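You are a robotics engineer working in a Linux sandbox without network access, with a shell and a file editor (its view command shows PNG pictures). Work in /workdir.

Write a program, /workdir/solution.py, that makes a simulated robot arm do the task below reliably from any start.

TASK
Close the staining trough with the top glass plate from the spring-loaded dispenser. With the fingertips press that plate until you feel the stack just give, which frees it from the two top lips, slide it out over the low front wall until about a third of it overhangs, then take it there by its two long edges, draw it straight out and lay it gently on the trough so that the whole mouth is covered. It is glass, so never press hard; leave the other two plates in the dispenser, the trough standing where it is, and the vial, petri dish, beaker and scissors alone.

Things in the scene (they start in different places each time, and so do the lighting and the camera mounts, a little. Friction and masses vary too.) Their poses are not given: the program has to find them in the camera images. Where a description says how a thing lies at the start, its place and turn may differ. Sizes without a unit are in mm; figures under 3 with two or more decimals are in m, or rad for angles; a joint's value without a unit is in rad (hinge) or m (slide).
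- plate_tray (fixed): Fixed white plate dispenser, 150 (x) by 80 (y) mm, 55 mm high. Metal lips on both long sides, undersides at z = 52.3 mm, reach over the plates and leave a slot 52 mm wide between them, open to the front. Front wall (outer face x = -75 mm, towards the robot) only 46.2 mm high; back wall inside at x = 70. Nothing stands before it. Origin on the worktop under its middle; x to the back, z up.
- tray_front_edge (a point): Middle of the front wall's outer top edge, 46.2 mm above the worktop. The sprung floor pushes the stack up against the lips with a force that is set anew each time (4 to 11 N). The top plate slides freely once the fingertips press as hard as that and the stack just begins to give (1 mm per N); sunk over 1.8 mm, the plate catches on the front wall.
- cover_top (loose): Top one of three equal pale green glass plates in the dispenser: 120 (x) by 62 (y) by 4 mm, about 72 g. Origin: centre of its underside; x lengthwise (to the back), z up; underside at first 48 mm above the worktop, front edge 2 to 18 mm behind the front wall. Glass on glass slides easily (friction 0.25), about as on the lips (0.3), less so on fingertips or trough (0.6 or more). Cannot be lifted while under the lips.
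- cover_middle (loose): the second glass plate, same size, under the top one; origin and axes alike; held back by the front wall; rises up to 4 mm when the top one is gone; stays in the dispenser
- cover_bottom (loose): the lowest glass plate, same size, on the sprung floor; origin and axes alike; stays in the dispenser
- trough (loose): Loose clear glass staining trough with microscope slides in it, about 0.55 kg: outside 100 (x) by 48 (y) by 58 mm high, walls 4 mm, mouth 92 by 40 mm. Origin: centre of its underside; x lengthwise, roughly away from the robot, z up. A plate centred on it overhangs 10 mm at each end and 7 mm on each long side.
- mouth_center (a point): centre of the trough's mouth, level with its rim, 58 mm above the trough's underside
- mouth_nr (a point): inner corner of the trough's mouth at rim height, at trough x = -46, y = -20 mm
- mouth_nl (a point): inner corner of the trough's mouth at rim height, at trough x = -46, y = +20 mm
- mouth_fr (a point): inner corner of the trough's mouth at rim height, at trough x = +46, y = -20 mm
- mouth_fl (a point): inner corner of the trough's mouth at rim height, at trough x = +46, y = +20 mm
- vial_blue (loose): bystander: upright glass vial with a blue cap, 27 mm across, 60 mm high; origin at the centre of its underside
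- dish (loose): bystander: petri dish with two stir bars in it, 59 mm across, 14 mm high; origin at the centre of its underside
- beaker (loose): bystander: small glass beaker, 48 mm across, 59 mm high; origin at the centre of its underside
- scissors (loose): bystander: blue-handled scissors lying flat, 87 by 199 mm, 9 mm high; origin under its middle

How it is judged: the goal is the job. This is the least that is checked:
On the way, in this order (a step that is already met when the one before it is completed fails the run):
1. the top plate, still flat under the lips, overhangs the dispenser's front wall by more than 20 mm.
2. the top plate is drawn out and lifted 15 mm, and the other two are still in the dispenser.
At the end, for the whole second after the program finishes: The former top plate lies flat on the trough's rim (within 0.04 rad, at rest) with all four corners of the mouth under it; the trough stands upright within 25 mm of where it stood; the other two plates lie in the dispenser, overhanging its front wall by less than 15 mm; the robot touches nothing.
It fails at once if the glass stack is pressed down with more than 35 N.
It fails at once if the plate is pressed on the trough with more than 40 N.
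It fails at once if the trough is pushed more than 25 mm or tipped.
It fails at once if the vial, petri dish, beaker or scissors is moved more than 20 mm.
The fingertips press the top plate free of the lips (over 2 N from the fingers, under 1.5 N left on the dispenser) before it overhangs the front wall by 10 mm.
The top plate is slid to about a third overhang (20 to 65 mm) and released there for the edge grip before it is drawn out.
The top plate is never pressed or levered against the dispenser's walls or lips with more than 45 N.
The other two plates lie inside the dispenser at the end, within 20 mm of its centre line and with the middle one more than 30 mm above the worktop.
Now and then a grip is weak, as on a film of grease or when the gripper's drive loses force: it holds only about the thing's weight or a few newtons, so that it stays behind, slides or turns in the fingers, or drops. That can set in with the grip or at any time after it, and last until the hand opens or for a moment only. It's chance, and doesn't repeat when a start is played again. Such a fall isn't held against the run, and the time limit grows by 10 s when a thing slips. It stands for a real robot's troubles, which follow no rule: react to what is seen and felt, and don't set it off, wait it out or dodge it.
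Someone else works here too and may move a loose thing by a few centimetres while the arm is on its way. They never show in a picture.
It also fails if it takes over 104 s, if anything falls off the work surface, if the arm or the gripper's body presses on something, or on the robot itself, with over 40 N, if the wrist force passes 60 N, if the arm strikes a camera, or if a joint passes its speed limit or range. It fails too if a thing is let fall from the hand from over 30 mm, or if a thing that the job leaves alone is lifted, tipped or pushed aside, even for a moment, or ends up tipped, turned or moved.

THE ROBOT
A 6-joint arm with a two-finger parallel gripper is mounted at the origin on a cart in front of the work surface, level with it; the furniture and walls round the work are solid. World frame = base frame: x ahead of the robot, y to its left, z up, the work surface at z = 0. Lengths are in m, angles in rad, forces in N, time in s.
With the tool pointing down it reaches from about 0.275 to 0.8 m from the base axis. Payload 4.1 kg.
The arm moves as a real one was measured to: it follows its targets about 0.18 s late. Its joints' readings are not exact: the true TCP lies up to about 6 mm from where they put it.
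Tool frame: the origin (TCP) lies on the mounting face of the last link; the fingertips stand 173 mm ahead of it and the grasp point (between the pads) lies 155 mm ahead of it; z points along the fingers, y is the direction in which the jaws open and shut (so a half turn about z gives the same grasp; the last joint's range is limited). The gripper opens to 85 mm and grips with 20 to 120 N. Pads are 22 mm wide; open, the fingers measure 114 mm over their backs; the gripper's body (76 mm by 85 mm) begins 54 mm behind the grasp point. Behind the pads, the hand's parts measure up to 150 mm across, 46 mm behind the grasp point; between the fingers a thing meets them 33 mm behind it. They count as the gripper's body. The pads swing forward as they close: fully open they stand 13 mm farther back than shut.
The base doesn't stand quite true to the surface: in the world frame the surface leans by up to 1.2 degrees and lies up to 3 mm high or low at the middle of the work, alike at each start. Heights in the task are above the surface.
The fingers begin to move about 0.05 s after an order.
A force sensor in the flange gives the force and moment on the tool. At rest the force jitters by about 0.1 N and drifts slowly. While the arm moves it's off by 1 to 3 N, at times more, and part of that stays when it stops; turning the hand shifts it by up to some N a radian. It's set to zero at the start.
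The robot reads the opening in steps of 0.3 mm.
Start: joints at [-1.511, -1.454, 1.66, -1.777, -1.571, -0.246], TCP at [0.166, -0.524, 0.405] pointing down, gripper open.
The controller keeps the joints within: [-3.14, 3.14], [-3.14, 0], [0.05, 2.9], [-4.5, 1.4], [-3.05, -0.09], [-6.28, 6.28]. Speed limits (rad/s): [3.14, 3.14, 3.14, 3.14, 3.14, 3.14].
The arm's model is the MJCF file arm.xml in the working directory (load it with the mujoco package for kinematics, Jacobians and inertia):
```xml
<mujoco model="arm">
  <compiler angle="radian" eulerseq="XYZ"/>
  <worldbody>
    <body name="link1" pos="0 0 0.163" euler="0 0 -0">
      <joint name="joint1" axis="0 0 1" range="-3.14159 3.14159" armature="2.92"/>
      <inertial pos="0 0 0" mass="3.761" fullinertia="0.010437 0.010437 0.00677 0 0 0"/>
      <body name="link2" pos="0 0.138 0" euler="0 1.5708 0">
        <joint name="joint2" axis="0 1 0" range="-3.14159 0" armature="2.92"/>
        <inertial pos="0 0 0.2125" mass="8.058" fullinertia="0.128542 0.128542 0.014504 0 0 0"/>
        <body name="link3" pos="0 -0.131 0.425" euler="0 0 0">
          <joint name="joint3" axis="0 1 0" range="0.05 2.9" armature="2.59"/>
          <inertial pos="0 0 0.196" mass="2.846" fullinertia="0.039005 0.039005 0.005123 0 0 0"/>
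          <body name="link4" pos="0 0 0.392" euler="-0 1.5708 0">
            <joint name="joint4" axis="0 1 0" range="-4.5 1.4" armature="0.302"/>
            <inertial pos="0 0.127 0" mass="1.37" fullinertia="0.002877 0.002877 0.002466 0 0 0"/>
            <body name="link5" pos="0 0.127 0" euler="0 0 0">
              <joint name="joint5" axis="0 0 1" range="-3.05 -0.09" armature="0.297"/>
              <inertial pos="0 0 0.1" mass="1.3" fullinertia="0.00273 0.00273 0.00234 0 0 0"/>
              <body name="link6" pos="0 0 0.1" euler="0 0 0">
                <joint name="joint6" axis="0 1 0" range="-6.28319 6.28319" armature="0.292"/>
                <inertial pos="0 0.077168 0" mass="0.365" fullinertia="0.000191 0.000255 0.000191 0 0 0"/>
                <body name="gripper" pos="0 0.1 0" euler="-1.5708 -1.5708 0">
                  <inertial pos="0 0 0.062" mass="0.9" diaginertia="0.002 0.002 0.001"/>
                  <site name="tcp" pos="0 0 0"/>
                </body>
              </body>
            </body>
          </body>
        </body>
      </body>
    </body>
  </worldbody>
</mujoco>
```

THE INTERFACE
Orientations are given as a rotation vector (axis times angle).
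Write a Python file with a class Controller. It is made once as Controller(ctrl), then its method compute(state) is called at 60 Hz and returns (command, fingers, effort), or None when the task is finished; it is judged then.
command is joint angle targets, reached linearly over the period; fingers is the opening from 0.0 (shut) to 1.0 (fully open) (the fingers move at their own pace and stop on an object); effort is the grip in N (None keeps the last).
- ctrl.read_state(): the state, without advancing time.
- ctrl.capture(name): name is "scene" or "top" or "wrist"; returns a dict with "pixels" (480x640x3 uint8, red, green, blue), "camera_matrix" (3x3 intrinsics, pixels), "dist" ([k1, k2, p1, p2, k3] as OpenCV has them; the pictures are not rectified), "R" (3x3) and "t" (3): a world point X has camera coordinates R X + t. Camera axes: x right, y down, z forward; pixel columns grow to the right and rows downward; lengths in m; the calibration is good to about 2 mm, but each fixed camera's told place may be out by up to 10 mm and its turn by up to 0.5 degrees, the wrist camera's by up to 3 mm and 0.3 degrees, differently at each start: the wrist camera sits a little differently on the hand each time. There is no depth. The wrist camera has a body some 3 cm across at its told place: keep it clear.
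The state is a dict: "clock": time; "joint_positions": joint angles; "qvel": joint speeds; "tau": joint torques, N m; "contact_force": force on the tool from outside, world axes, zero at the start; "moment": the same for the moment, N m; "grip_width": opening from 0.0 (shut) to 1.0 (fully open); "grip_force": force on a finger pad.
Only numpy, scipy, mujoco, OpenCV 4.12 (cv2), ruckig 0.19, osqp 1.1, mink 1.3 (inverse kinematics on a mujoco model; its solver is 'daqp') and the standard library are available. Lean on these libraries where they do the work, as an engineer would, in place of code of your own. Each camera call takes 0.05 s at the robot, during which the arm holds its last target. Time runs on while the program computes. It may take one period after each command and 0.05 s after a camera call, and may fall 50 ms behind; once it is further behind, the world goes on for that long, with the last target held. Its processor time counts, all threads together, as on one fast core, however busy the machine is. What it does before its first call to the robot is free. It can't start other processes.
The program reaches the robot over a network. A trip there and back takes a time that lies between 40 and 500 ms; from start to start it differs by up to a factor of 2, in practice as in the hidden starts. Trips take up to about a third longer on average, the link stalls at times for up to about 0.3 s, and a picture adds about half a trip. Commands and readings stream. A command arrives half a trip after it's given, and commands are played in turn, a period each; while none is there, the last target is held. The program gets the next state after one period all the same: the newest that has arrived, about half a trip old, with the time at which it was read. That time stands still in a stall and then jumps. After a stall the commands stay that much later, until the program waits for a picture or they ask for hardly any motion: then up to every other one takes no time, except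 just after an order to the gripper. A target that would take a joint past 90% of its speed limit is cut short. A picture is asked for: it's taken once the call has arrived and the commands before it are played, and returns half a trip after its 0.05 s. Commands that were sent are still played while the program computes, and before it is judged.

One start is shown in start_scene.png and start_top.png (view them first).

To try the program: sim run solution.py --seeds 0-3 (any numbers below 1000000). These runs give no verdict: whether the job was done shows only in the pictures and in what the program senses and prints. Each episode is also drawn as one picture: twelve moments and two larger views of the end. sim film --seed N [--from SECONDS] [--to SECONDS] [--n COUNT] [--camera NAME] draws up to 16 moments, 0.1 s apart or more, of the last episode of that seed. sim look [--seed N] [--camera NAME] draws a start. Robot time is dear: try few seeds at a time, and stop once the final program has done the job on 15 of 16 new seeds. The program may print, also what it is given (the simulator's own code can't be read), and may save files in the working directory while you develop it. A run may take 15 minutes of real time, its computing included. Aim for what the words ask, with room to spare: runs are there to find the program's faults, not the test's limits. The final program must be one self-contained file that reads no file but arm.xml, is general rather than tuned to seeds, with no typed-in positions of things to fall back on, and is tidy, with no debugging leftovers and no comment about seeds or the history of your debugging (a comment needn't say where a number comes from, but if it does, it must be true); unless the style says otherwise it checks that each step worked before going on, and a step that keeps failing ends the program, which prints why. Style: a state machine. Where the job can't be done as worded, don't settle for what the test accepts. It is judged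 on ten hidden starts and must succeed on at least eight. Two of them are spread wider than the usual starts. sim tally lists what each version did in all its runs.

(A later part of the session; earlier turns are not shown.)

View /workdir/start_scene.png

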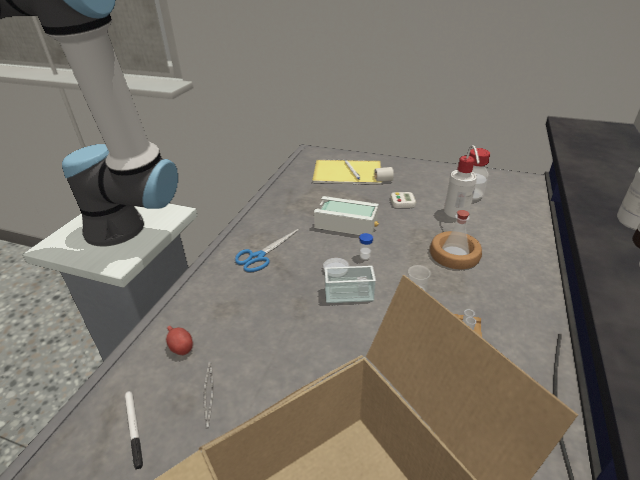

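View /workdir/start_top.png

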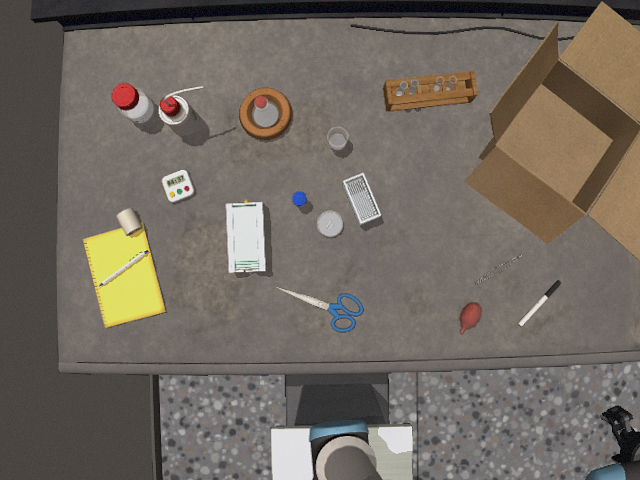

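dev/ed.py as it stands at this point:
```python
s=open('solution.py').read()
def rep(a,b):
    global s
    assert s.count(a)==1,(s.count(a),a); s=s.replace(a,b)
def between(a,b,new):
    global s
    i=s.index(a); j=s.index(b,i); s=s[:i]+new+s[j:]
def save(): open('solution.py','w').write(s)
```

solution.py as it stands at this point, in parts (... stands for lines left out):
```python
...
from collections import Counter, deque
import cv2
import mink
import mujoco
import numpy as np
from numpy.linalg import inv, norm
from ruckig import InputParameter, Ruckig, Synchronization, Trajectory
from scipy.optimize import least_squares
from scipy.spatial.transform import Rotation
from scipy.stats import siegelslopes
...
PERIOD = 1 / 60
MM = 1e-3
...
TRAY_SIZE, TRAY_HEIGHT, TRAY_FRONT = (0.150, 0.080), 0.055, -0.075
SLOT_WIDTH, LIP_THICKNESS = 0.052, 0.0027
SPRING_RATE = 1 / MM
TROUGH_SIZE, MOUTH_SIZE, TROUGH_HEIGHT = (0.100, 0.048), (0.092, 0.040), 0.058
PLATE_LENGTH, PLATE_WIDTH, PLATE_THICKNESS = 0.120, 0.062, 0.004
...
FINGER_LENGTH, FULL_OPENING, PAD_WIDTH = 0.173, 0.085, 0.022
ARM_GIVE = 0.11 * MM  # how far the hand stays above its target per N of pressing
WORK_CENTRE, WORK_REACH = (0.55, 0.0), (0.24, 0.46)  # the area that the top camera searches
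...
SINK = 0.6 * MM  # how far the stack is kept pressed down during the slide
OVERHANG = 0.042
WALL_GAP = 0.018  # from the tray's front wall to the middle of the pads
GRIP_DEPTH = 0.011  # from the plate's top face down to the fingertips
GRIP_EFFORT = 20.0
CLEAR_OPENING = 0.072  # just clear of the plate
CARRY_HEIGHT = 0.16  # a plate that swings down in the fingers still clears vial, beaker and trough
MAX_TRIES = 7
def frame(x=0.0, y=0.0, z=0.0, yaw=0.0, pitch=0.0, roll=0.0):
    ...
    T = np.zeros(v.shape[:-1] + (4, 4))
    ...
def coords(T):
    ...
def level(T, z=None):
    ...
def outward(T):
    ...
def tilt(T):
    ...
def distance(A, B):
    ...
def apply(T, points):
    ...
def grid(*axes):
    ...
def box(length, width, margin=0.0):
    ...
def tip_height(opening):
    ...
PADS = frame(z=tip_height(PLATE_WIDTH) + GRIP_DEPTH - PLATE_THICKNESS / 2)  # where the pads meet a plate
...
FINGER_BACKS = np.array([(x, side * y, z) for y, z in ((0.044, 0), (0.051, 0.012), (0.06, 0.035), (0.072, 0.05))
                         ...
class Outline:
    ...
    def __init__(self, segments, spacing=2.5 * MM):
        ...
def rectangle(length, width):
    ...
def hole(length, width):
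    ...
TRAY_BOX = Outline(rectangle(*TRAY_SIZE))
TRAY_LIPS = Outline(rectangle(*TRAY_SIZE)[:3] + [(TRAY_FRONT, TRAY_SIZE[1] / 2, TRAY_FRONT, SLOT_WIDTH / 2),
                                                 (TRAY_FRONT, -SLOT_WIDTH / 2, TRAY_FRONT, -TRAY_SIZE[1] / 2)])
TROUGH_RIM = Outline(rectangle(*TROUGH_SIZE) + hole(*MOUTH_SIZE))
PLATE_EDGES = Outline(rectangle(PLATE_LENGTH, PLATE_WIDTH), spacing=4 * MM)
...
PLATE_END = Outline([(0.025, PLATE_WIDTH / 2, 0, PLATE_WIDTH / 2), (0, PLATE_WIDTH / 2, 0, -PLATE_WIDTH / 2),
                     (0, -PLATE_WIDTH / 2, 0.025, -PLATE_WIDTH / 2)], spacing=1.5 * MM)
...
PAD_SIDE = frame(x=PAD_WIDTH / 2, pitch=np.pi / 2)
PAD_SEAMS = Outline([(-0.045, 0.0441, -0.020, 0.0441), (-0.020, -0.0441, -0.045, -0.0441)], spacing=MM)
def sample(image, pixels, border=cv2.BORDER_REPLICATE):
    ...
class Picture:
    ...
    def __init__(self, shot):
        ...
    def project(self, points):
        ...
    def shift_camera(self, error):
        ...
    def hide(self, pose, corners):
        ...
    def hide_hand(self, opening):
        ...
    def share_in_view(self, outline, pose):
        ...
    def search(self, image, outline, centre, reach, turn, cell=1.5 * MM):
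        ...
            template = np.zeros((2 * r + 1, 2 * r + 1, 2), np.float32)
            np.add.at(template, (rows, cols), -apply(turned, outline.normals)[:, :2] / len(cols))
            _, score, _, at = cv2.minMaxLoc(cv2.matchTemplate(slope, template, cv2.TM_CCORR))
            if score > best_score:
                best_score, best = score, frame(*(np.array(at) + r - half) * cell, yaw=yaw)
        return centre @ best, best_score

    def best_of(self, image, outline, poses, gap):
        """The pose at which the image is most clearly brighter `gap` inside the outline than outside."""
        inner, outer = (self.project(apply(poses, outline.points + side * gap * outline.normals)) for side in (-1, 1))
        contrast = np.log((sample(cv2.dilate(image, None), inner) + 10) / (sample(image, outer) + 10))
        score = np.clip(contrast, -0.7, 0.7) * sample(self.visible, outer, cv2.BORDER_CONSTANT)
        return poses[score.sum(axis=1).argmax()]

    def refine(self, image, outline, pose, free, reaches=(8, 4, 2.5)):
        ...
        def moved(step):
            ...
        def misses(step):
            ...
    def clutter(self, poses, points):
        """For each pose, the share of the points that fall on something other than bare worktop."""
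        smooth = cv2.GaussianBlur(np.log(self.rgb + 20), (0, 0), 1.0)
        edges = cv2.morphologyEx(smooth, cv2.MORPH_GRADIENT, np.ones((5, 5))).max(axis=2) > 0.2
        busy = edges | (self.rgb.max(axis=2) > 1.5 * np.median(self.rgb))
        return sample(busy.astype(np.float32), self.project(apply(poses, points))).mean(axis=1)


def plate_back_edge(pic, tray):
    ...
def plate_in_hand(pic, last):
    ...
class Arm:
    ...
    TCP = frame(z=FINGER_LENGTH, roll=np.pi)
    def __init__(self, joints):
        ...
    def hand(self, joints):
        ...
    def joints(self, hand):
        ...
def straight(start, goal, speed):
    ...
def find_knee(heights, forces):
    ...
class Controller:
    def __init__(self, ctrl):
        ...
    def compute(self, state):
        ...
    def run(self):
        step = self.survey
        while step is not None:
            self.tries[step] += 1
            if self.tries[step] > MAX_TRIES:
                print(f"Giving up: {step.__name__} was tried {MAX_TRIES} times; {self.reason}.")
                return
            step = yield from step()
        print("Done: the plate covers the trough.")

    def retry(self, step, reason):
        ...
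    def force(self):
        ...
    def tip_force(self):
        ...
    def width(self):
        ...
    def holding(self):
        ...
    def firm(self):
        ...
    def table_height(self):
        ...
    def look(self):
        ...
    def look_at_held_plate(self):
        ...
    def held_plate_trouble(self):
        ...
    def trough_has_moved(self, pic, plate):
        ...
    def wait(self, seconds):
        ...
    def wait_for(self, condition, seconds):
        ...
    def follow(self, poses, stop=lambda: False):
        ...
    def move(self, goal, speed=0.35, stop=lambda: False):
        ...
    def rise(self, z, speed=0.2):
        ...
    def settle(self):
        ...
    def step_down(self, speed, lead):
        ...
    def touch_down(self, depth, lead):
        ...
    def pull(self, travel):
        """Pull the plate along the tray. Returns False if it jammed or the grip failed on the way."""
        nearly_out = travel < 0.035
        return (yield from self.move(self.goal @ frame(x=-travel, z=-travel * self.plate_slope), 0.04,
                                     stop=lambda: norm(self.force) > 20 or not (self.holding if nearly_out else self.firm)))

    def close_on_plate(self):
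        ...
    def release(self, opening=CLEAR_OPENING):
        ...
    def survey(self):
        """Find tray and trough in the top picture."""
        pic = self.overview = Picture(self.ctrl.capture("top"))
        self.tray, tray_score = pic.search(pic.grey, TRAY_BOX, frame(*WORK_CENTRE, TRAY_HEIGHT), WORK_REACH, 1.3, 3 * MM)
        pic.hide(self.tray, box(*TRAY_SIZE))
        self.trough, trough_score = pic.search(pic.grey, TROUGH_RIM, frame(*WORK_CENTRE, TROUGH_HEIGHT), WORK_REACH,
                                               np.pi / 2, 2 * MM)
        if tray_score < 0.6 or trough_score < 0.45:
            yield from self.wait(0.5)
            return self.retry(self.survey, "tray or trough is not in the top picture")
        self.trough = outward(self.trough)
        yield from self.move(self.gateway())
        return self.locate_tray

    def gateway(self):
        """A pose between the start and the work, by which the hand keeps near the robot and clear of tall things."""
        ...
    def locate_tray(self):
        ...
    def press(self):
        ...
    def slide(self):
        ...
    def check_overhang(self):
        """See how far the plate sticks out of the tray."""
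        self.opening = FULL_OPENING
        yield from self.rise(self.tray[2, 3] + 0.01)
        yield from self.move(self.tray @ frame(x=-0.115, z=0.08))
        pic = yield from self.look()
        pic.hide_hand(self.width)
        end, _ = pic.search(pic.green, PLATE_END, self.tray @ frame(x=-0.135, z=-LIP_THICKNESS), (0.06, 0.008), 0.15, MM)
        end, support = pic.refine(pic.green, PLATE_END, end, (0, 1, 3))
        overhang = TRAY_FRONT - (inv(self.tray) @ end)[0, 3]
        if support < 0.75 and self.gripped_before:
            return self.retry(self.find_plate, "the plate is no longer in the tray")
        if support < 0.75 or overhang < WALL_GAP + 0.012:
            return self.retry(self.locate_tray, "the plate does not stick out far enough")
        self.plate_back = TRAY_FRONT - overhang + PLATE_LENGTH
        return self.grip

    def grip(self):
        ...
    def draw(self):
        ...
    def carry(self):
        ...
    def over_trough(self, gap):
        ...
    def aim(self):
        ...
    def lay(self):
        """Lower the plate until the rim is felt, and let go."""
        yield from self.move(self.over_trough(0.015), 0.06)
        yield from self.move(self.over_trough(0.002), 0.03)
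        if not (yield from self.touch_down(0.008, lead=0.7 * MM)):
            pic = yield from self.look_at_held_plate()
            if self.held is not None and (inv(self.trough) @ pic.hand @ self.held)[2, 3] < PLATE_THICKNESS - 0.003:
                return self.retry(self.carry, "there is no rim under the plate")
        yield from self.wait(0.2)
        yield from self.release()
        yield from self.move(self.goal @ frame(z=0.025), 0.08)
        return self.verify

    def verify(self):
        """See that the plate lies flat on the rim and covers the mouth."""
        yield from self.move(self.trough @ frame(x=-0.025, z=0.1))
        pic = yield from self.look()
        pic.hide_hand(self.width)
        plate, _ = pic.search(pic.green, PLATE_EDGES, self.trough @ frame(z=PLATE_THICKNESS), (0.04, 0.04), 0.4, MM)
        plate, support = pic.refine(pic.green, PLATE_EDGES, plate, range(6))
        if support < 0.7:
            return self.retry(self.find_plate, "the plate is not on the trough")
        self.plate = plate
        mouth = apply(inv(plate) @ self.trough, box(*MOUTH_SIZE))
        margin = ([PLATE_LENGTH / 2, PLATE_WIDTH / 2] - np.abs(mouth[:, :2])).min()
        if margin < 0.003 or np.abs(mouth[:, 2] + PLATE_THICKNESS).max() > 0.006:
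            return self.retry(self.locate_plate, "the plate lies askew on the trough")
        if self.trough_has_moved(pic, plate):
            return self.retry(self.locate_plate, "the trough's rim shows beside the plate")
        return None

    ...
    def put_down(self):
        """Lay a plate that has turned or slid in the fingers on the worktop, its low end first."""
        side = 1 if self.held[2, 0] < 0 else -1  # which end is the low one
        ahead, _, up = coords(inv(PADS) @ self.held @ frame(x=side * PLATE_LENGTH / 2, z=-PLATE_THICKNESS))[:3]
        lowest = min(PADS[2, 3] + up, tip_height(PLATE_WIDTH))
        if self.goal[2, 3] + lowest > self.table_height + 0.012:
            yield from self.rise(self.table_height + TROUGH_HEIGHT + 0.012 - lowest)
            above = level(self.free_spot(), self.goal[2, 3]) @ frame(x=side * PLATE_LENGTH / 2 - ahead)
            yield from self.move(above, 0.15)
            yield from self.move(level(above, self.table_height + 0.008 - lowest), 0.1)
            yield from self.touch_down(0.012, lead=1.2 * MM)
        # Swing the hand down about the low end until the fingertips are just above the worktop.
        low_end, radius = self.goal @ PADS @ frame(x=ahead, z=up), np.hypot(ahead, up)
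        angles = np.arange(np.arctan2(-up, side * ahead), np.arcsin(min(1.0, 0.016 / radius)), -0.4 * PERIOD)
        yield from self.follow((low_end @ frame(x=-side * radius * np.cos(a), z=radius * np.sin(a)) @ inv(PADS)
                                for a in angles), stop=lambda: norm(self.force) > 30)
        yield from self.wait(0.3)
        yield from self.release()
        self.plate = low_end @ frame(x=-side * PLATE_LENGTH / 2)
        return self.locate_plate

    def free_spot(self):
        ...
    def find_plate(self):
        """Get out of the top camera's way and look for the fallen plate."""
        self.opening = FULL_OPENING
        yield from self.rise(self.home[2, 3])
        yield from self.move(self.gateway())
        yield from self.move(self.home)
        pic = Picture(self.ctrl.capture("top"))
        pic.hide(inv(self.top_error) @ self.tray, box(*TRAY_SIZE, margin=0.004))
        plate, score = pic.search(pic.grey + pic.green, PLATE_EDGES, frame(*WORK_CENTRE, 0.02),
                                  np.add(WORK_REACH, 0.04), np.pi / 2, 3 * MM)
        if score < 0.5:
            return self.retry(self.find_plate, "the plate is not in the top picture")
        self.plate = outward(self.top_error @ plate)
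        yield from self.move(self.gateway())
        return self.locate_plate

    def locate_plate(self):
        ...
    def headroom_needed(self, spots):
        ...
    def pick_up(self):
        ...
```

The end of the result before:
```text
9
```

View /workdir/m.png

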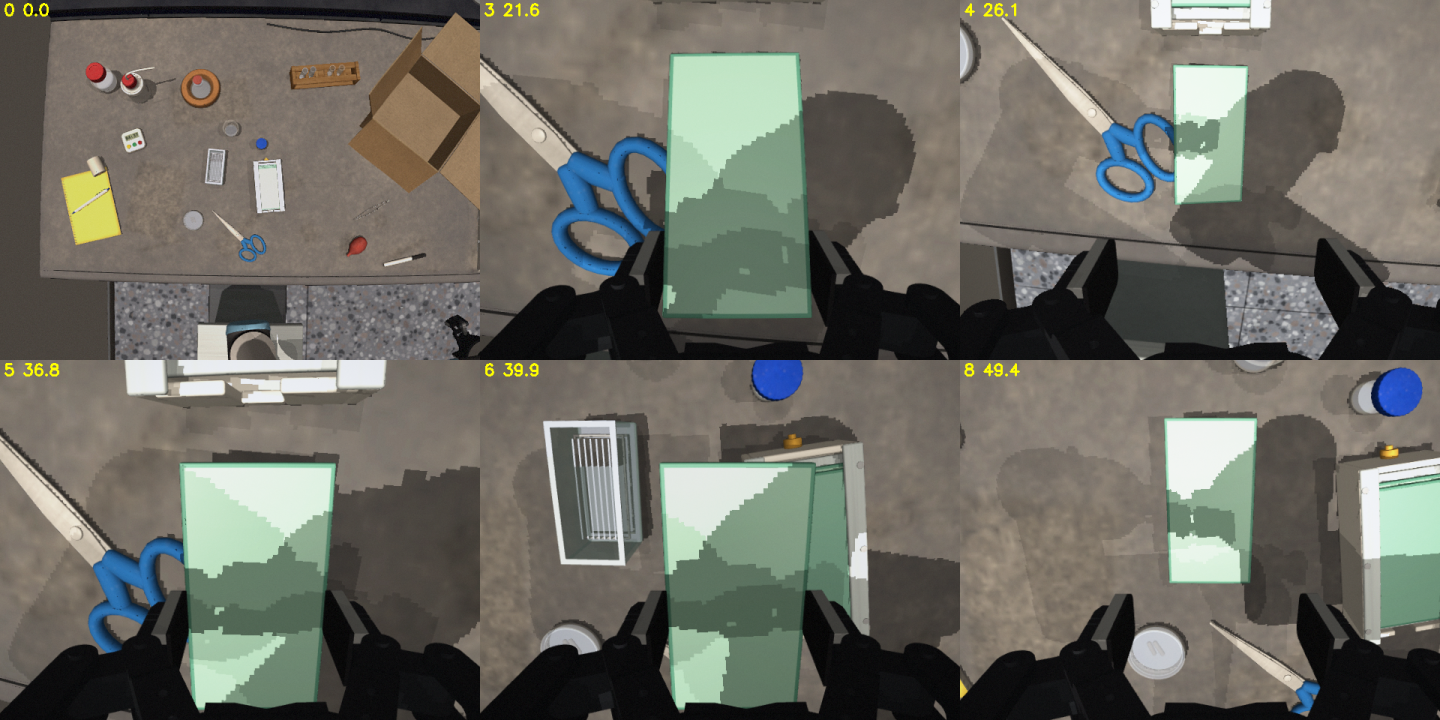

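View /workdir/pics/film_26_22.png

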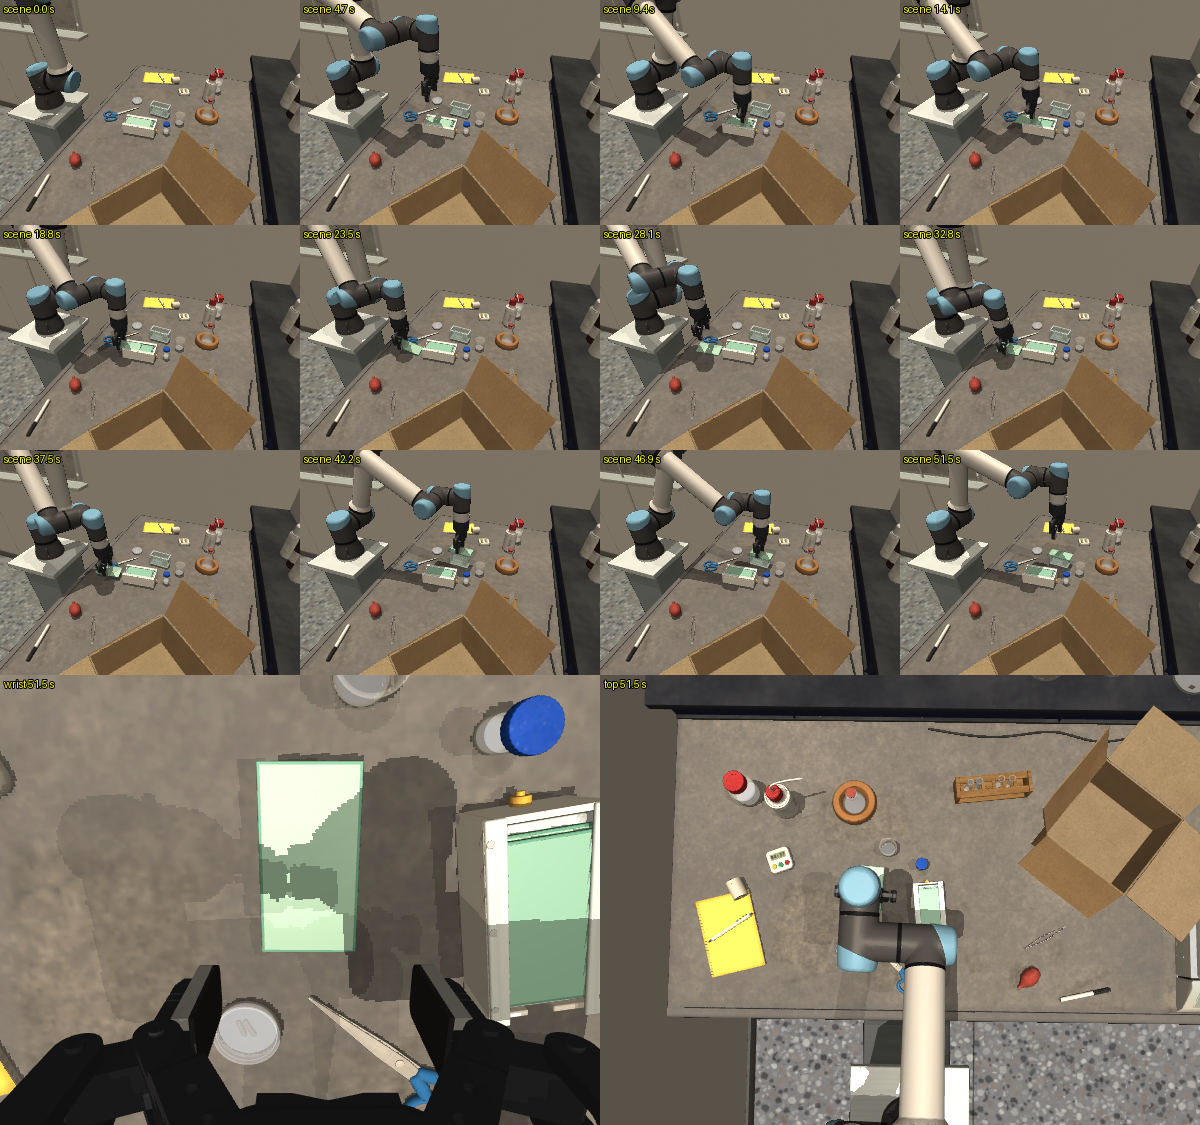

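```bash
cd /workdir; python - <<'E'
import sys; sys.path.insert(0,'dev')
from ed import *
rep("0.016 / radius","0.02 / radius")
rep("until the fingertips are just above the worktop.","until the fingertips just clear flat things on the worktop.")
rep('''        busy = edges | (self.rgb.max(axis=2) > 1.5 * np.median(self.rgb))
''','''        brightest = self.rgb.max(axis=2)
        busy = edges | (brightest > 1.5 * np.median(self.rgb)) | (self.grey < 0.5 * brightest)
''')
rep('''        if score < 0.5:
            return self.retry(self.find_plate, "the plate is not in the top picture")
        self.plate = outward(self.top_error @ plate)
        yield from self.move(self.gateway())
''','''        yield from self.move(self.gateway())
        if score < 0.5:
            return self.retry(self.check_overhang, "no loose plate is in the top picture")
        self.plate = outward(self.top_error @ plate)
''')
rep('''"the plate is no longer in the tray"''','''"no plate sticks out of the tray"''')
rep('''        print("Done: the plate covers the trough.")
''','')
rep('''"the trough's rim shows beside the plate")
        return None''','''"the trough's rim shows beside the plate")
        print(f"Done: the plate covers the trough's mouth with {margin / MM:.0f} mm to spare.")
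        return None''')
rep('''        self.plate_back = TRAY_FRONT - overhang + PLATE_LENGTH
''','''        self.plate_back = TRAY_FRONT - overhang + PLATE_LENGTH
        print(f"The stack gave at {self.preload:.1f} N; the plate overhangs by {overhang / MM:.0f} mm.")
''')
rep('''lead=0.7 * MM)):''','''lead=0.7 * MM)):''')
rep('''        nearly_out = travel < 0.035
''','''        nearly_out = travel < 0.035  # then the plate can't be left in the tray for a new grip
''')
save()
E
sed -n '/^class Controller/,$p' solution.py; awk 'length>120{print FNR": "length}' solution.py; python -m pyflakes solution.py 2>&1 | head
```

```text
class Controller:
    def __init__(self, ctrl):
        self.ctrl = ctrl
        self.state = ctrl.read_state()
        self.arm = Arm(self.state["joint_positions"])
        self.hand = self.goal = self.arm.hand(self.state["joint_positions"])  # as read, as commanded
        self.home = self.hand
        self.opening = FULL_OPENING
        self.forces, self.bias = deque(maxlen=20), np.zeros(3)

        self.mount, self.mount_error = None, np.zeros(3)  # the wrist camera as told, and its error
        self.overview = None  # the first top picture
        self.top_error = None  # takes what the top camera sees to what the wrist camera sees
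        self.tray = self.trough = None
        self.trough_fitted = self.trough_confirmed = False  # fitted once; twice running in the same place
        self.plate_back = None  # x of the top plate's back edge in the tray
        self.preload = None  # the force at which the stack gives
        self.plate_slope = 0.0  # the plate's rise along the tray's x, as felt during the slide
        self.gripped_before = False
        self.held = None  # the plate's pose in the hand
        self.plate = None  # the plate's pose when it lies loose
        self.spot, self.blocked = None, []  # where on the loose plate to grip; where that has failed
        self.tries, self.reason = Counter(), ""
        self.machine = self.run()

    def compute(self, state):
        self.state = state
        self.hand = self.arm.hand(state["joint_positions"])
        self.forces.append(state["contact_force"])
        try:
            next(self.machine)
        except StopIteration:
            return None
        return self.arm.joints(self.goal), self.opening / FULL_OPENING, GRIP_EFFORT

    def run(self):
        step = self.survey
        while step is not None:
            self.tries[step] += 1
            if self.tries[step] > MAX_TRIES:
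                print(f"Giving up: {step.__name__} was tried {MAX_TRIES} times; {self.reason}.")
                return
            step = yield from step()

    def retry(self, step, reason):
        """Say why a state did not work, and go on with `step`."""
        self.reason = reason
        print(f"{self.state['clock']:.1f} s: {reason}; next: {step.__name__}")
        return step

    # -------------------------------------------------------------- senses

    @property
    def force(self):
        """The wrist force since the last settle(), in the hand frame."""
        return self.hand[:3, :3].T @ (np.mean(list(self.forces)[-4:], axis=0) - self.bias)

    @property
    def tip_force(self):
        """What the two shut fingertips press with; unlike the wrist force, motion does not disturb it."""
        return 2 * self.state["grip_force"]

    @property
    def width(self):
        return self.state["grip_width"] * FULL_OPENING

    @property
    def holding(self):
        return abs(self.width - PLATE_WIDTH) < 7 * MM

    @property
    def firm(self):
        return self.holding and self.state["grip_force"] > GRIP_EFFORT / 2

    @property
    def table_height(self):
        return self.tray[2, 3] - TRAY_HEIGHT

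    def look(self):
        """A wrist picture, taken once the arm has come to rest, with the hand itself hidden."""
        yield from self.wait(0.35)
        pic = Picture(self.ctrl.capture("wrist"))
        self.state = self.ctrl.read_state()
        if self.mount is None:
            self.mount = pic.view @ self.goal
        pic.hand = inv(pic.view) @ self.mount
        pic.shift_camera(self.mount_error)
        return pic

    def look_at_held_plate(self):
        """A wrist picture, from which `held` is renewed: None if the plate is not seen in the fingers."""
        pic = yield from self.look()
        pic.hide_hand(self.width)
        self.held = plate_in_hand(pic, self.held) if self.holding else None
        return pic

    def held_plate_trouble(self):
        """The state that deals with a plate that was lost or has badly slipped, or None if it sits well."""
        if not self.holding:
            return self.retry(self.find_plate, "the plate has left the fingers")
        if self.held is None:
            self.held = PADS @ frame(pitch=np.pi / 2) @ frame(x=0.04)  # the worst case, and safe to put down
            return self.retry(self.put_down, "the plate is felt in the fingers but not seen")
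        if tilt(self.held) > 0.45 or abs(self.held[0, 3]) > PLATE_LENGTH / 2 - 0.008:
            return self.retry(self.put_down, "the plate has slipped in the fingers")
        return None

    def trough_has_moved(self, pic, plate):
        """Whether the rim shows beside a plate that should hide it."""
        pic.hide(plate, box(PLATE_LENGTH, PLATE_WIDTH, margin=2 * MM))
        thin_lines = cv2.morphologyEx(pic.grey, cv2.MORPH_TOPHAT, np.ones((17, 17))) + 60
        trough, score = pic.search(thin_lines, TROUGH_RIM, self.trough, (0.06, 0.06), 0.4)
        trough, support = pic.refine(pic.grey, TROUGH_RIM, trough, (0, 1, 3), reaches=(4, 2.5))
        return score > 0.15 and support > 0.7 and distance(trough, self.trough) > 0.006 and not self.trough_confirmed

    # -------------------------------------------------------------- motions

    def wait(self, seconds):
        for _ in range(round(seconds / PERIOD)):
            yield

    def wait_for(self, condition, seconds):
        for _ in range(round(seconds / PERIOD)):
            if condition():
                return True
            yield
        return False

    def follow(self, poses, stop=lambda: False):
        """Command the poses in turn. Returns False if `stop` cut that short."""
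        for self.goal in poses:
            if stop():
                return False
            yield
        return True

    def move(self, goal, speed=0.35, stop=lambda: False):
        return (yield from self.follow(straight(self.goal, goal, speed), stop))

    def rise(self, z, speed=0.2):
        if self.goal[2, 3] < z:
            yield from self.move(frame(z=z - self.goal[2, 3]) @ self.goal, speed)

    def settle(self):
        """Wait until the readings show the hand at its target, then zero the wrist force."""
        yield from self.wait_for(lambda: norm((self.hand - self.goal)[:3, 3]) < 0.3 * MM, 2.0)
        yield from self.wait(0.3)
        self.bias = np.mean(self.forces, axis=0)

    def step_down(self, speed, lead):
        """Lower the target, but to at most `lead` below the hand as read: that bounds the force at any delay."""
        ahead = (inv(self.goal) @ self.hand)[2, 3]
        self.goal = self.goal @ frame(z=-np.clip(lead - ahead, 0, speed * PERIOD))

    def touch_down(self, depth, lead):
        """Go down until something is felt and stay there. Returns False if nothing was within `depth`."""
        yield from self.settle()
        start = self.goal
        for _ in range(round(20 / PERIOD)):
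            if self.force[2] > 2.2:
                self.goal = self.goal @ frame(z=(inv(self.goal) @ self.hand)[2, 3])
                return True
            if (inv(start) @ self.hand)[2, 3] < -depth:
                break
            self.step_down(0.005, lead)
            yield
        return False

    def pull(self, travel):
        """Pull the plate along the tray. Returns False if it jammed or the grip failed on the way."""
        nearly_out = travel < 0.035  # then the plate can't be left in the tray for a new grip
        return (yield from self.move(self.goal @ frame(x=-travel, z=-travel * self.plate_slope), 0.04,
                                     stop=lambda: norm(self.force) > 20 or not (self.holding if nearly_out else self.firm)))

    def close_on_plate(self):
        """Shut the fingers on the plate's long edges. Returns whether they hold it firmly."""
        self.opening = PLATE_WIDTH - 0.012
        yield from self.wait_for(lambda: self.firm, 1.8)
        yield from self.wait(0.25)
        return self.firm

    def release(self, opening=CLEAR_OPENING):
        self.opening = opening
        yield from self.wait_for(lambda: self.width > opening - 2 * MM, 2.5)

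    # -------------------------------------------------------------- states: out of the tray

    def survey(self):
        """Find tray and trough in the top picture."""
        pic = self.overview = Picture(self.ctrl.capture("top"))
        self.tray, tray_score = pic.search(pic.grey, TRAY_BOX, frame(*WORK_CENTRE, TRAY_HEIGHT), WORK_REACH, 1.3, 3 * MM)
        pic.hide(self.tray, box(*TRAY_SIZE))
        self.trough, trough_score = pic.search(pic.grey, TROUGH_RIM, frame(*WORK_CENTRE, TROUGH_HEIGHT), WORK_REACH,
                                               np.pi / 2, 2 * MM)
        if tray_score < 0.6 or trough_score < 0.45:
            yield from self.wait(0.5)
            return self.retry(self.survey, "tray or trough is not in the top picture")
        self.trough = outward(self.trough)
        yield from self.move(self.gateway())
        return self.locate_tray

    def gateway(self):
        """A pose between the start and the work, by which the hand keeps near the robot and clear of tall things."""
        bearing = np.arctan2(self.home[1, 3], self.home[0, 3]) / 2
        return frame(yaw=bearing) @ frame(x=0.43, z=self.home[2, 3])

    def locate_tray(self):
        """Calibrate the wrist camera on the fingers, then fit the tray and find the plate's back edge."""
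        self.opening = FULL_OPENING
        aside = (0.01, 0.0, -0.01)[self.tries[self.locate_tray] % 3]  # a new try gets other shadows and glare
        yield from self.move(self.tray @ frame(x=-0.032, y=aside, z=0.125))
        pic = yield from self.look()
        dx, dy = grid(*[np.arange(-6, 6.1, 0.5) * MM] * 2).T
        pads = pic.best_of(pic.grey, PAD_SEAMS, pic.hand @ frame(dx, dy) @ PAD_SIDE, gap=0.7 * MM)
        pads, support = pic.refine(pic.grey, PAD_SEAMS, pads, (1, 2), reaches=(4, 2.5))
        if support < 0.7:
            return self.retry(self.locate_tray, "the fingers are not seen clearly")
        error = (inv(pic.hand) @ pads @ inv(PAD_SIDE))[:3, 3]
        pic.shift_camera(error)
        self.mount_error += error

        pic.hide_hand(self.width)
        tray, _ = pic.search(pic.grey, TRAY_LIPS, self.tray, (0.04, 0.04), 0.15)
        tray, support = pic.refine(pic.grey, TRAY_LIPS, tray, range(4))
        if support < 0.6:
            return self.retry(self.locate_tray, "the tray is not seen clearly")
        if self.top_error is None:
            self.top_error = frame(*(tray - self.tray)[:2, 3])
            self.trough = self.top_error @ self.trough
        off_centre, self.tray = distance(tray, self.tray), tray
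        self.plate_back = plate_back_edge(pic, tray)
        if off_centre > 0.02 or self.plate_back is None:
            return self.retry(self.locate_tray, "the top plate is not seen clearly")
        return self.press

    def press(self):
        """Press the top plate with the shut fingertips until the stack just gives."""
        self.opening = 0.0
        spot = self.tray @ frame(x=self.plate_back - 0.04, z=-LIP_THICKNESS)
        yield from self.move(spot @ frame(z=0.025))
        yield from self.move(spot @ frame(z=0.006), 0.06)
        yield from self.settle()
        curve, knee = [], None
        while knee is None:
            if max(self.tip_force, self.force[2]) > 16 or self.goal[2, 3] < spot[2, 3] - 0.009:
                yield from self.rise(spot[2, 3] + 0.03)
                return self.retry(self.locate_tray, "the stack does not give")
            if self.tip_force < 1:
                self.step_down(0.005, lead=1.3 * MM)
            else:
                self.step_down(0.0015, lead=0.5 * MM + ARM_GIVE * self.tip_force)
            curve.append((self.hand[2, 3], self.tip_force))
            knee = find_knee(*np.transpose(curve))
            yield
        height, self.preload = knee
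        # What the wrist camera had wrong about this height, it has wrong about all others.
        self.mount_error[2] += spot[2, 3] - height
        self.tray = level(self.tray, height + LIP_THICKNESS)
        return self.slide

    def slide(self):
        """Slide the plate out, keeping the stack pressed just free of the lips."""
        start = level(self.goal, 0.0)
        travel = self.plate_back - (TRAY_FRONT - OVERHANG + PLATE_LENGTH)
        surface = self.tray[2, 3] - LIP_THICKNESS
        below = SINK + ARM_GIVE * (self.preload + SINK * SPRING_RATE)
        path = list(straight(start, start @ frame(x=-travel), 0.02))
        track = []
        for pose in path + path[-1:] * 30:
            # Height and force come from the same reading, so the link's delay can't make this swing.
            sunk = np.clip((self.tip_force - self.preload) / SPRING_RATE, -0.3 * MM, 2 * SINK)
            felt = self.hand[2, 3] + sunk
            surface += 0.06 * (felt - surface)
            below += 0.004 * (SINK - sunk)
            track.append(((inv(self.tray) @ self.hand)[0, 3], felt))
            self.goal = pose @ frame(z=surface - below)
            if norm(self.force) > 22:
                break
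            yield
        xs, heights = np.transpose(track)
        moving = xs < xs[0] - 0.004
        if moving.any() and np.ptp(xs[moving]) > 0.02:
            self.plate_slope = np.clip(siegelslopes(heights[moving], xs[moving]).slope, -0.02, 0.02)
        yield from self.rise(self.tray[2, 3] + 0.012, 0.06)
        return self.check_overhang

    def check_overhang(self):
        """See how far the plate sticks out of the tray."""
        self.opening = FULL_OPENING
        yield from self.rise(self.tray[2, 3] + 0.01)
        yield from self.move(self.tray @ frame(x=-0.115, z=0.08))
        pic = yield from self.look()
        pic.hide_hand(self.width)
        end, _ = pic.search(pic.green, PLATE_END, self.tray @ frame(x=-0.135, z=-LIP_THICKNESS), (0.06, 0.008), 0.15, MM)
        end, support = pic.refine(pic.green, PLATE_END, end, (0, 1, 3))
        overhang = TRAY_FRONT - (inv(self.tray) @ end)[0, 3]
        if support < 0.75 and self.gripped_before:
            return self.retry(self.find_plate, "no plate sticks out of the tray")
        if support < 0.75 or overhang < WALL_GAP + 0.012:
            return self.retry(self.locate_tray, "the plate does not stick out far enough")
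        self.plate_back = TRAY_FRONT - overhang + PLATE_LENGTH
        print(f"The stack gave at {self.preload:.1f} N; the plate overhangs by {overhang / MM:.0f} mm.")
        return self.grip

    def grip(self):
        """Take the overhang by its long edges, on the tray's centre line and as near the plate's middle as fits."""
        middle = self.plate_back - PLATE_LENGTH / 2
        x = min(TRAY_FRONT - WALL_GAP, middle)
        top = self.tray @ frame(x=x, z=-LIP_THICKNESS + self.plate_slope * x)
        depth = GRIP_DEPTH + tip_height(PLATE_WIDTH)
        yield from self.move(top @ frame(z=0.005))
        yield from self.move(top @ frame(z=-depth), 0.05)
        yield from self.settle()
        self.gripped_before = True
        if not (yield from self.close_on_plate()):
            yield from self.release(FULL_OPENING)
            return self.retry(self.check_overhang, "the fingers have no firm hold on the plate")
        self.held = frame(x=middle - x, z=depth)
        return self.draw

    def draw(self):
        """Draw the plate straight out, and see that it is clear of the tray before it is lifted."""
        start = self.goal
        drawn = yield from self.pull(self.plate_back - TRAY_FRONT + 0.012)
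        self.plate_back -= distance(start, self.goal)  # at best: the plate may have lagged behind
        pic = yield from self.look_at_held_plate()
        if drawn and self.holding and self.held is None:
            yield from self.pull(0.03)  # enough to clear the tray however far the plate has slid
            return self.held_plate_trouble()
        if self.held is not None:
            back = inv(self.tray) @ pic.hand @ self.held @ frame(x=PLATE_LENGTH / 2)
            self.plate_back = max(self.plate_back, back[0, 3])
            if self.plate_back < TRAY_FRONT - 0.004:
                return self.held_plate_trouble() or self.carry
            if self.plate_back < TRAY_FRONT + 0.02:
                return self.retry(self.draw, "the plate is not quite out")
        yield from self.release(FULL_OPENING)
        return self.retry(self.check_overhang, "the grip failed with the plate still in the tray")

    # -------------------------------------------------------------- states: onto the trough

    def carry(self):
        """Carry the plate to a place beside the trough, and fit the trough's rim from there."""
        side = np.sign((inv(self.trough) @ self.tray)[1, 3])
        viewpoint = level(self.trough @ frame(x=-0.034, y=side * 0.1), self.table_height + CARRY_HEIGHT - 0.015)
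        yield from self.rise(viewpoint[2, 3])
        yield from self.move(viewpoint, 0.3, stop=lambda: not self.holding)
        pic = yield from self.look_at_held_plate()
        if trouble := self.held_plate_trouble():
            return trouble
        pic.hide(pic.hand @ self.held, box(PLATE_LENGTH, PLATE_WIDTH, margin=2 * MM))
        trough, score = max((pic.search(pic.grey, TROUGH_RIM, level(self.trough, self.table_height + TROUGH_HEIGHT + dz),
                                        (0.075, 0.075), 0.6, 2 * MM) for dz in (-0.006, 0, 0.006)),
                            key=lambda match: match[1])
        fitted, support = pic.refine(pic.grey, TROUGH_RIM, trough, range(4), reaches=(5, 3, 2.5))
        if support < 0.7 or pic.share_in_view(TROUGH_RIM, fitted) < 0.75:
            if score > 0.25:
                self.trough = trough
            return self.retry(self.carry, "the trough is not in full view")
        self.trough_confirmed = self.trough_fitted and distance(fitted, self.trough) < 0.003
        self.trough, self.trough_fitted = fitted, True
        return self.aim

    def over_trough(self, gap):
        """The hand pose that holds the plate level and centred, `gap` above the rim."""
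        return self.trough @ frame(z=PLATE_THICKNESS + gap) @ inv(self.held)

    def aim(self):
        """Just above the rim, check once more the plate in the fingers, and that the trough is still under it."""
        yield from self.move(self.over_trough(0.025), 0.25, stop=lambda: not self.holding)
        pic = yield from self.look_at_held_plate()
        if trouble := self.held_plate_trouble():
            return trouble
        if self.trough_has_moved(pic, pic.hand @ self.held):
            return self.retry(self.carry, "the trough seems to have moved")
        return self.lay

    def lay(self):
        """Lower the plate until the rim is felt, and let go."""
        yield from self.move(self.over_trough(0.015), 0.06)
        yield from self.move(self.over_trough(0.002), 0.03)
        if not (yield from self.touch_down(0.008, lead=0.7 * MM)):
            pic = yield from self.look_at_held_plate()
            if self.held is not None and (inv(self.trough) @ pic.hand @ self.held)[2, 3] < PLATE_THICKNESS - 0.003:
                return self.retry(self.carry, "there is no rim under the plate")
        yield from self.wait(0.2)
        yield from self.release()
        yield from self.move(self.goal @ frame(z=0.025), 0.08)
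        return self.verify

    def verify(self):
        """See that the plate lies flat on the rim and covers the mouth."""
        yield from self.move(self.trough @ frame(x=-0.025, z=0.1))
        pic = yield from self.look()
        pic.hide_hand(self.width)
        plate, _ = pic.search(pic.green, PLATE_EDGES, self.trough @ frame(z=PLATE_THICKNESS), (0.04, 0.04), 0.4, MM)
        plate, support = pic.refine(pic.green, PLATE_EDGES, plate, range(6))
        if support < 0.7:
            return self.retry(self.find_plate, "the plate is not on the trough")
        self.plate = plate
        mouth = apply(inv(plate) @ self.trough, box(*MOUTH_SIZE))
        margin = ([PLATE_LENGTH / 2, PLATE_WIDTH / 2] - np.abs(mouth[:, :2])).min()
        if margin < 0.003 or np.abs(mouth[:, 2] + PLATE_THICKNESS).max() > 0.006:
            return self.retry(self.locate_plate, "the plate lies askew on the trough")
        if self.trough_has_moved(pic, plate):
            return self.retry(self.locate_plate, "the trough's rim shows beside the plate")
        print(f"Done: the plate covers the trough's mouth with {margin / MM:.0f} mm to spare.")
        return None

    # -------------------------------------------------------------- states: after a slip

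    def put_down(self):
        """Lay a plate that has turned or slid in the fingers on the worktop, its low end first."""
        side = 1 if self.held[2, 0] < 0 else -1  # which end is the low one
        ahead, _, up = coords(inv(PADS) @ self.held @ frame(x=side * PLATE_LENGTH / 2, z=-PLATE_THICKNESS))[:3]
        lowest = min(PADS[2, 3] + up, tip_height(PLATE_WIDTH))
        if self.goal[2, 3] + lowest > self.table_height + 0.012:
            yield from self.rise(self.table_height + TROUGH_HEIGHT + 0.012 - lowest)
            above = level(self.free_spot(), self.goal[2, 3]) @ frame(x=side * PLATE_LENGTH / 2 - ahead)
            yield from self.move(above, 0.15)
            yield from self.move(level(above, self.table_height + 0.008 - lowest), 0.1)
            yield from self.touch_down(0.012, lead=1.2 * MM)
        # Swing the hand down about the low end until the fingertips just clear flat things on the worktop.
        low_end, radius = self.goal @ PADS @ frame(x=ahead, z=up), np.hypot(ahead, up)
        angles = np.arange(np.arctan2(-up, side * ahead), np.arcsin(min(1.0, 0.02 / radius)), -0.4 * PERIOD)
        yield from self.follow((low_end @ frame(x=-side * radius * np.cos(a), z=radius * np.sin(a)) @ inv(PADS)
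                                for a in angles), stop=lambda: norm(self.force) > 30)
        yield from self.wait(0.3)
        yield from self.release()
        self.plate = low_end @ frame(x=-side * PLATE_LENGTH / 2)
        return self.locate_plate

    def free_spot(self):
        """The nearest patch of bare worktop with room for the plate and the fingers."""
        dx, dy = grid(*[np.arange(-0.2, 0.201, 0.01)] * 2).T
        spots = level(self.goal, self.table_height) @ frame(dx, dy)
        patch = grid(np.arange(-0.085, 0.086, 0.005), np.arange(-0.06, 0.061, 0.005), [0])
        cost = 20 * self.overview.clutter(inv(self.top_error) @ spots, patch) + np.hypot(dx, dy)
        cost += 5 * np.maximum(np.abs(spots[:, 0, 3] - WORK_CENTRE[0]) - 0.08, 0)  # well in from the edge
        return spots[cost.argmin()]

    def find_plate(self):
        """Get out of the top camera's way and look for the fallen plate."""
        self.opening = FULL_OPENING
        yield from self.rise(self.home[2, 3])
        yield from self.move(self.gateway())
        yield from self.move(self.home)
        pic = Picture(self.ctrl.capture("top"))
        pic.hide(inv(self.top_error) @ self.tray, box(*TRAY_SIZE, margin=0.004))
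        plate, score = pic.search(pic.grey + pic.green, PLATE_EDGES, frame(*WORK_CENTRE, 0.02),
                                  np.add(WORK_REACH, 0.04), np.pi / 2, 3 * MM)
        yield from self.move(self.gateway())
        if score < 0.5:
            return self.retry(self.check_overhang, "no loose plate is in the top picture")
        self.plate = outward(self.top_error @ plate)
        return self.locate_plate

    def locate_plate(self):
        """Fit the loose plate from above, at whatever height and slant it lies."""
        yield from self.rise(self.table_height + 0.1)
        self.opening = FULL_OPENING
        yield from self.move(level(self.plate, self.table_height + 0.16) @ frame(x=-0.02))
        pic = yield from self.look()
        pic.hide_hand(self.width)
        found = [pic.search(pic.green, PLATE_EDGES, level(self.plate, self.table_height + z), (0.06, 0.06), 0.5, 2 * MM)
                 for z in np.arange(PLATE_THICKNESS, 0.07, 0.012)]
        plate = max(found, key=lambda match: match[1])[0]
        dz, pitch, roll = grid(np.arange(-0.012, 0.013, 0.004), *[np.arange(-0.5, 0.51, 0.05)] * 2).T
        plate = pic.best_of(pic.green, PLATE_EDGES, plate @ frame(z=dz, pitch=pitch, roll=roll), gap=1.5 * MM)
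        plate, support = pic.refine(pic.green, PLATE_EDGES, plate, range(6), reaches=(16, 8, 4, 2.5))
        if support < 0.7 or distance(plate, self.tray) < 0.05:
            return self.retry(self.find_plate, "the plate is not where it was expected")
        self.plate = outward(plate if tilt(plate) > 0.05 else level(plate))
        # Grip near the middle, where there is room for the fingers.
        stations = np.arange(-0.045, 0.046, 0.005)
        spots = self.plate @ frame(x=stations)
        beside = grid(np.linspace(-0.014, 0.014, 15), [-0.05, -0.044, -0.038, 0.038, 0.044, 0.05], [0])
        cost = 3 * np.abs(stations) + pic.clutter(spots, beside) + 30 * self.headroom_needed(spots)
        for blocked in self.blocked:
            cost += np.clip(1 - norm((spots - blocked)[:, :2, 3], axis=1) / 0.04, 0, 1)
        self.spot = spots[cost.argmin()]
        return self.pick_up

    def headroom_needed(self, spots):
        """How far above each spot on the plate the hand would meet the tray or the trough."""
        points = apply(spots @ frame(z=-PLATE_THICKNESS), FINGER_BACKS)
        needed = np.zeros(len(spots))
        for pose, size in ((self.tray, TRAY_SIZE), (self.trough, TROUGH_SIZE)):
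            local = apply(inv(pose), points)
            over = (np.abs(local[..., :2]) < np.divide(size, 2) + 0.003).all(axis=-1)
            needed = np.maximum(needed, (-local[..., 2] * over).max(axis=1))
        return needed

    def pick_up(self):
        """Take the loose plate by its long edges, with the fingertips just clear of what it lies on."""
        self.opening = CLEAR_OPENING
        tips_level = self.spot @ frame(z=-tip_height(CLEAR_OPENING))
        start = 0.001 + self.headroom_needed(self.spot[None])[0]
        yield from self.move(tips_level @ frame(z=0.065), 0.2)
        yield from self.move(tips_level @ frame(z=start), 0.06)
        yield from self.touch_down(start + 0.011, lead=0.9 * MM)
        if (inv(tips_level) @ self.goal)[2, 3] > 0:
            self.blocked.append(self.spot)
            return self.retry(self.locate_plate, "something is in the fingers' way")
        swing = tip_height(CLEAR_OPENING) - tip_height(PLATE_WIDTH - 0.002)
        yield from self.move(self.goal @ frame(z=swing + 0.2 * MM), 0.02)
        yield from self.wait(0.3)
        if not (yield from self.close_on_plate()):
            if not self.holding:
                self.blocked.append(self.spot)
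            yield from self.release()
            return self.retry(self.locate_plate, "the fingers have no firm hold on the plate")
        self.held = inv(self.goal) @ self.plate
        yield from self.move(frame(z=0.02) @ self.goal, 0.05)
        yield from self.look_at_held_plate()
        if not self.holding:
            return self.retry(self.locate_plate, "the plate has stayed behind")
        return self.held_plate_trouble() or self.carry
510: 124
528: 121
631: 121
689: 121
```

```bash
cd /workdir; python - <<'E'
import sys; sys.path.insert(0,'dev')
from ed import *
between('''    def pull(self''','''    def close_on_plate''','''    def pull(self, travel):
        """Pull the plate along the tray. Stop if it jams, is lost, or is held weakly while it can be gripped anew."""
        def stop():
            return norm(self.force) > 20 or not (self.holding if self.nearly_out else self.firm)

        start = self.goal
        yield from self.move(start @ frame(x=-travel, z=-travel * self.plate_slope), 0.04, stop)
        self.plate_back -= distance(start, self.goal)  # at best: the plate may have lagged behind

''')
between('''        start = self.goal
        drawn =''','''            return self.held_plate_trouble()
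        if self.held is not None:''','''        yield from self.pull(self.plate_back - TRAY_FRONT + 0.012)
        pic = yield from self.look_at_held_plate()
        if self.nearly_out and self.holding and self.held is None:
            yield from self.pull(self.plate_back - TRAY_FRONT + 0.042)  # clear however far the plate has slid
''')
rep("            if self.plate_back < TRAY_FRONT + 0.02:\n","            if self.nearly_out:\n")
rep('''    @property
    def table_height''','''    @property
    def nearly_out(self):
        """Too little of the plate is under the lips to let go of it there."""
        return self.plate_back < TRAY_FRONT + 0.02

    @property
    def table_height''')
rep('''        """Command the poses in turn. Returns False if `stop` cut that short."""
        for self.goal in poses:
            if stop():
                return False
            yield
        return True
''','''        """Command the poses in turn, unless `stop` cuts that short."""
        for pose in poses:
            if stop():
                return
            self.goal = pose
            yield
''')
rep("return (yield from self.follow(straight(self.goal, goal, speed), stop))","yield from self.follow(straight(self.goal, goal, speed), stop)")
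rep("come to rest, with the hand itself hidden.","come to rest.")
rep("# Height and force come from the same reading, so the link's delay can't make this swing.","# Height and force come from the same reading, so the height felt does not depend on the link's delay.")
rep('''        if not (yield from self.touch_down(0.008, lead=0.7 * MM)):''','''        if not (yield from self.touch_down(0.008, lead=0.7 * MM)):''')
rep('''        self.tray, tray_score = pic.search(pic.grey, TRAY_BOX, frame(*WORK_CENTRE, TRAY_HEIGHT), WORK_REACH, 1.3, 3 * MM)
''','''        self.tray, tray_score = pic.search(pic.grey, TRAY_BOX, frame(*WORK_CENTRE, TRAY_HEIGHT), WORK_REACH,
                                           1.3, 3 * MM)
''')
rep('''        end, _ = pic.search(pic.green, PLATE_END, self.tray @ frame(x=-0.135, z=-LIP_THICKNESS), (0.06, 0.008), 0.15, MM)
''','''        halfway = self.tray @ frame(x=TRAY_FRONT - PLATE_LENGTH / 2, z=-LIP_THICKNESS)
        end, _ = pic.search(pic.green, PLATE_END, halfway, (PLATE_LENGTH / 2, 0.008), 0.15, MM)
''')
between('''        trough, score = max((pic.search''','''        fitted, support''','''        planes = [level(self.trough, self.table_height + TROUGH_HEIGHT + dz) for dz in (-0.006, 0, 0.006)]
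        trough, score = pic.search_planes(pic.grey, TROUGH_RIM, planes, (0.075, 0.075), 0.6)
''')
between('''        found = [pic.search''','''        dz, pitch, roll''','''        planes = [level(self.plate, self.table_height + z) for z in np.arange(PLATE_THICKNESS, 0.07, 0.012)]
        plate, _ = pic.search_planes(pic.green, PLATE_EDGES, planes, (0.06, 0.06), 0.5)
''')
rep('''    def best_of(''','''    def search_planes(self, image, outline, centres, reach, turn):
        """The best search() among several planes, for a thing whose height is unsure."""
        return max((self.search(image, outline, c, reach, turn, 2 * MM) for c in centres), key=lambda match: match[1])

    def best_of(''')
save()
E
awk 'length>120{print FNR": "length}' solution.py; wc -l solution.py; md5sum solution.py; sim run solution.py --seeds 100-107
```

```text
865 solution.py
95733ba8068bb56573192cc564f29a83  solution.py
seed 100: ran (36.35 s, 1.05 s of it while the program computed)
  peaks (forces smoothed over 0.04 s; joint_speed as a share of its limit): {'wrist_N': 9.04, 'joint_speed': 0.48}
  printed:
    The stack gave at 8.0 N; the plate overhangs by 41 mm.
    Done: the plate covers the trough's mouth with 11 mm to spare.
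seed 101: ran (38.72 s, 1.02 s of it while the program computed)
  peaks (forces smoothed over 0.04 s; joint_speed as a share of its limit): {'wrist_N': 13.42, 'joint_speed': 0.3}
  printed:
    The stack gave at 10.6 N; the plate overhangs by 41 mm.
    Done: the plate covers the trough's mouth with 11 mm to spare.
seed 102: ran (35.7 s, 1.02 s of it while the program computed)
  peaks (forces smoothed over 0.04 s; joint_speed as a share of its limit): {'wrist_N': 7.2, 'joint_speed': 0.32}
  printed:
    The stack gave at 6.2 N; the plate overhangs by 41 mm.
    Done: the plate covers the trough's mouth with 10 mm to spare.
seed 103: ran (37.12 s, 0.97 s of it while the program computed)
  peaks (forces smoothed over 0.04 s; joint_speed as a share of its limit): {'wrist_N': 10.43, 'joint_speed': 0.4}
  printed:
    4.6 s: the top plate is not seen clearly; next: locate_tray
    The stack gave at 9.0 N; the plate overhangs by 41 mm.
    Done: the plate covers the trough's mouth with 11 mm to spare.
seed 104: ran (35.96 s, 1.02 s of it while the program computed)
  peaks (forces smoothed over 0.04 s; joint_speed as a share of its limit): {'wrist_N': 11.6, 'joint_speed': 0.3}
  printed:
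    The stack gave at 10.5 N; the plate overhangs by 41 mm.
    Done: the plate covers the trough's mouth with 11 mm to spare.
seed 105: ran (40.21 s, 1.04 s of it while the program computed)
  peaks (forces smoothed over 0.04 s; joint_speed as a share of its limit): {'wrist_N': 10.1, 'joint_speed': 0.3}
  printed:
    The stack gave at 8.8 N; the plate overhangs by 41 mm.
    Done: the plate covers the trough's mouth with 10 mm to spare.
seed 106: ran (36.93 s, 1.04 s of it while the program computed)
  peaks (forces smoothed over 0.04 s; joint_speed as a share of its limit): {'wrist_N': 6.74, 'joint_speed': 0.24}
  printed:
    The stack gave at 5.8 N; the plate overhangs by 42 mm.
    Done: the plate covers the trough's mouth with 10 mm to spare.
seed 107: ran (35.07 s, 1.02 s of it while the program computed)
  peaks (forces smoothed over 0.04 s; joint_speed as a share of its limit): {'wrist_N': 8.5, 'joint_speed': 0.28}
  printed:
    The stack gave at 7.4 N; the plate overhangs by 42 mm.
    Done: the plate covers the trough's mouth with 9 mm to spare.
seed 100 drawn, picture: /workdir/pics/film_34_100.png
seed 101 drawn, picture: /workdir/pics/film_34_101.png
seed 102 drawn, picture: /workdir/pics/film_34_102.png
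seed 103 drawn, picture: /workdir/pics/film_34_103.png
seed 104 drawn, picture: /workdir/pics/film_34_104.png
seed 105 drawn, picture: /workdir/pics/film_34_105.png
seed 106 drawn, picture: /workdir/pics/film_34_106.png
seed 107 drawn, picture: /workdir/pics/film_34_107.png
8 run
```

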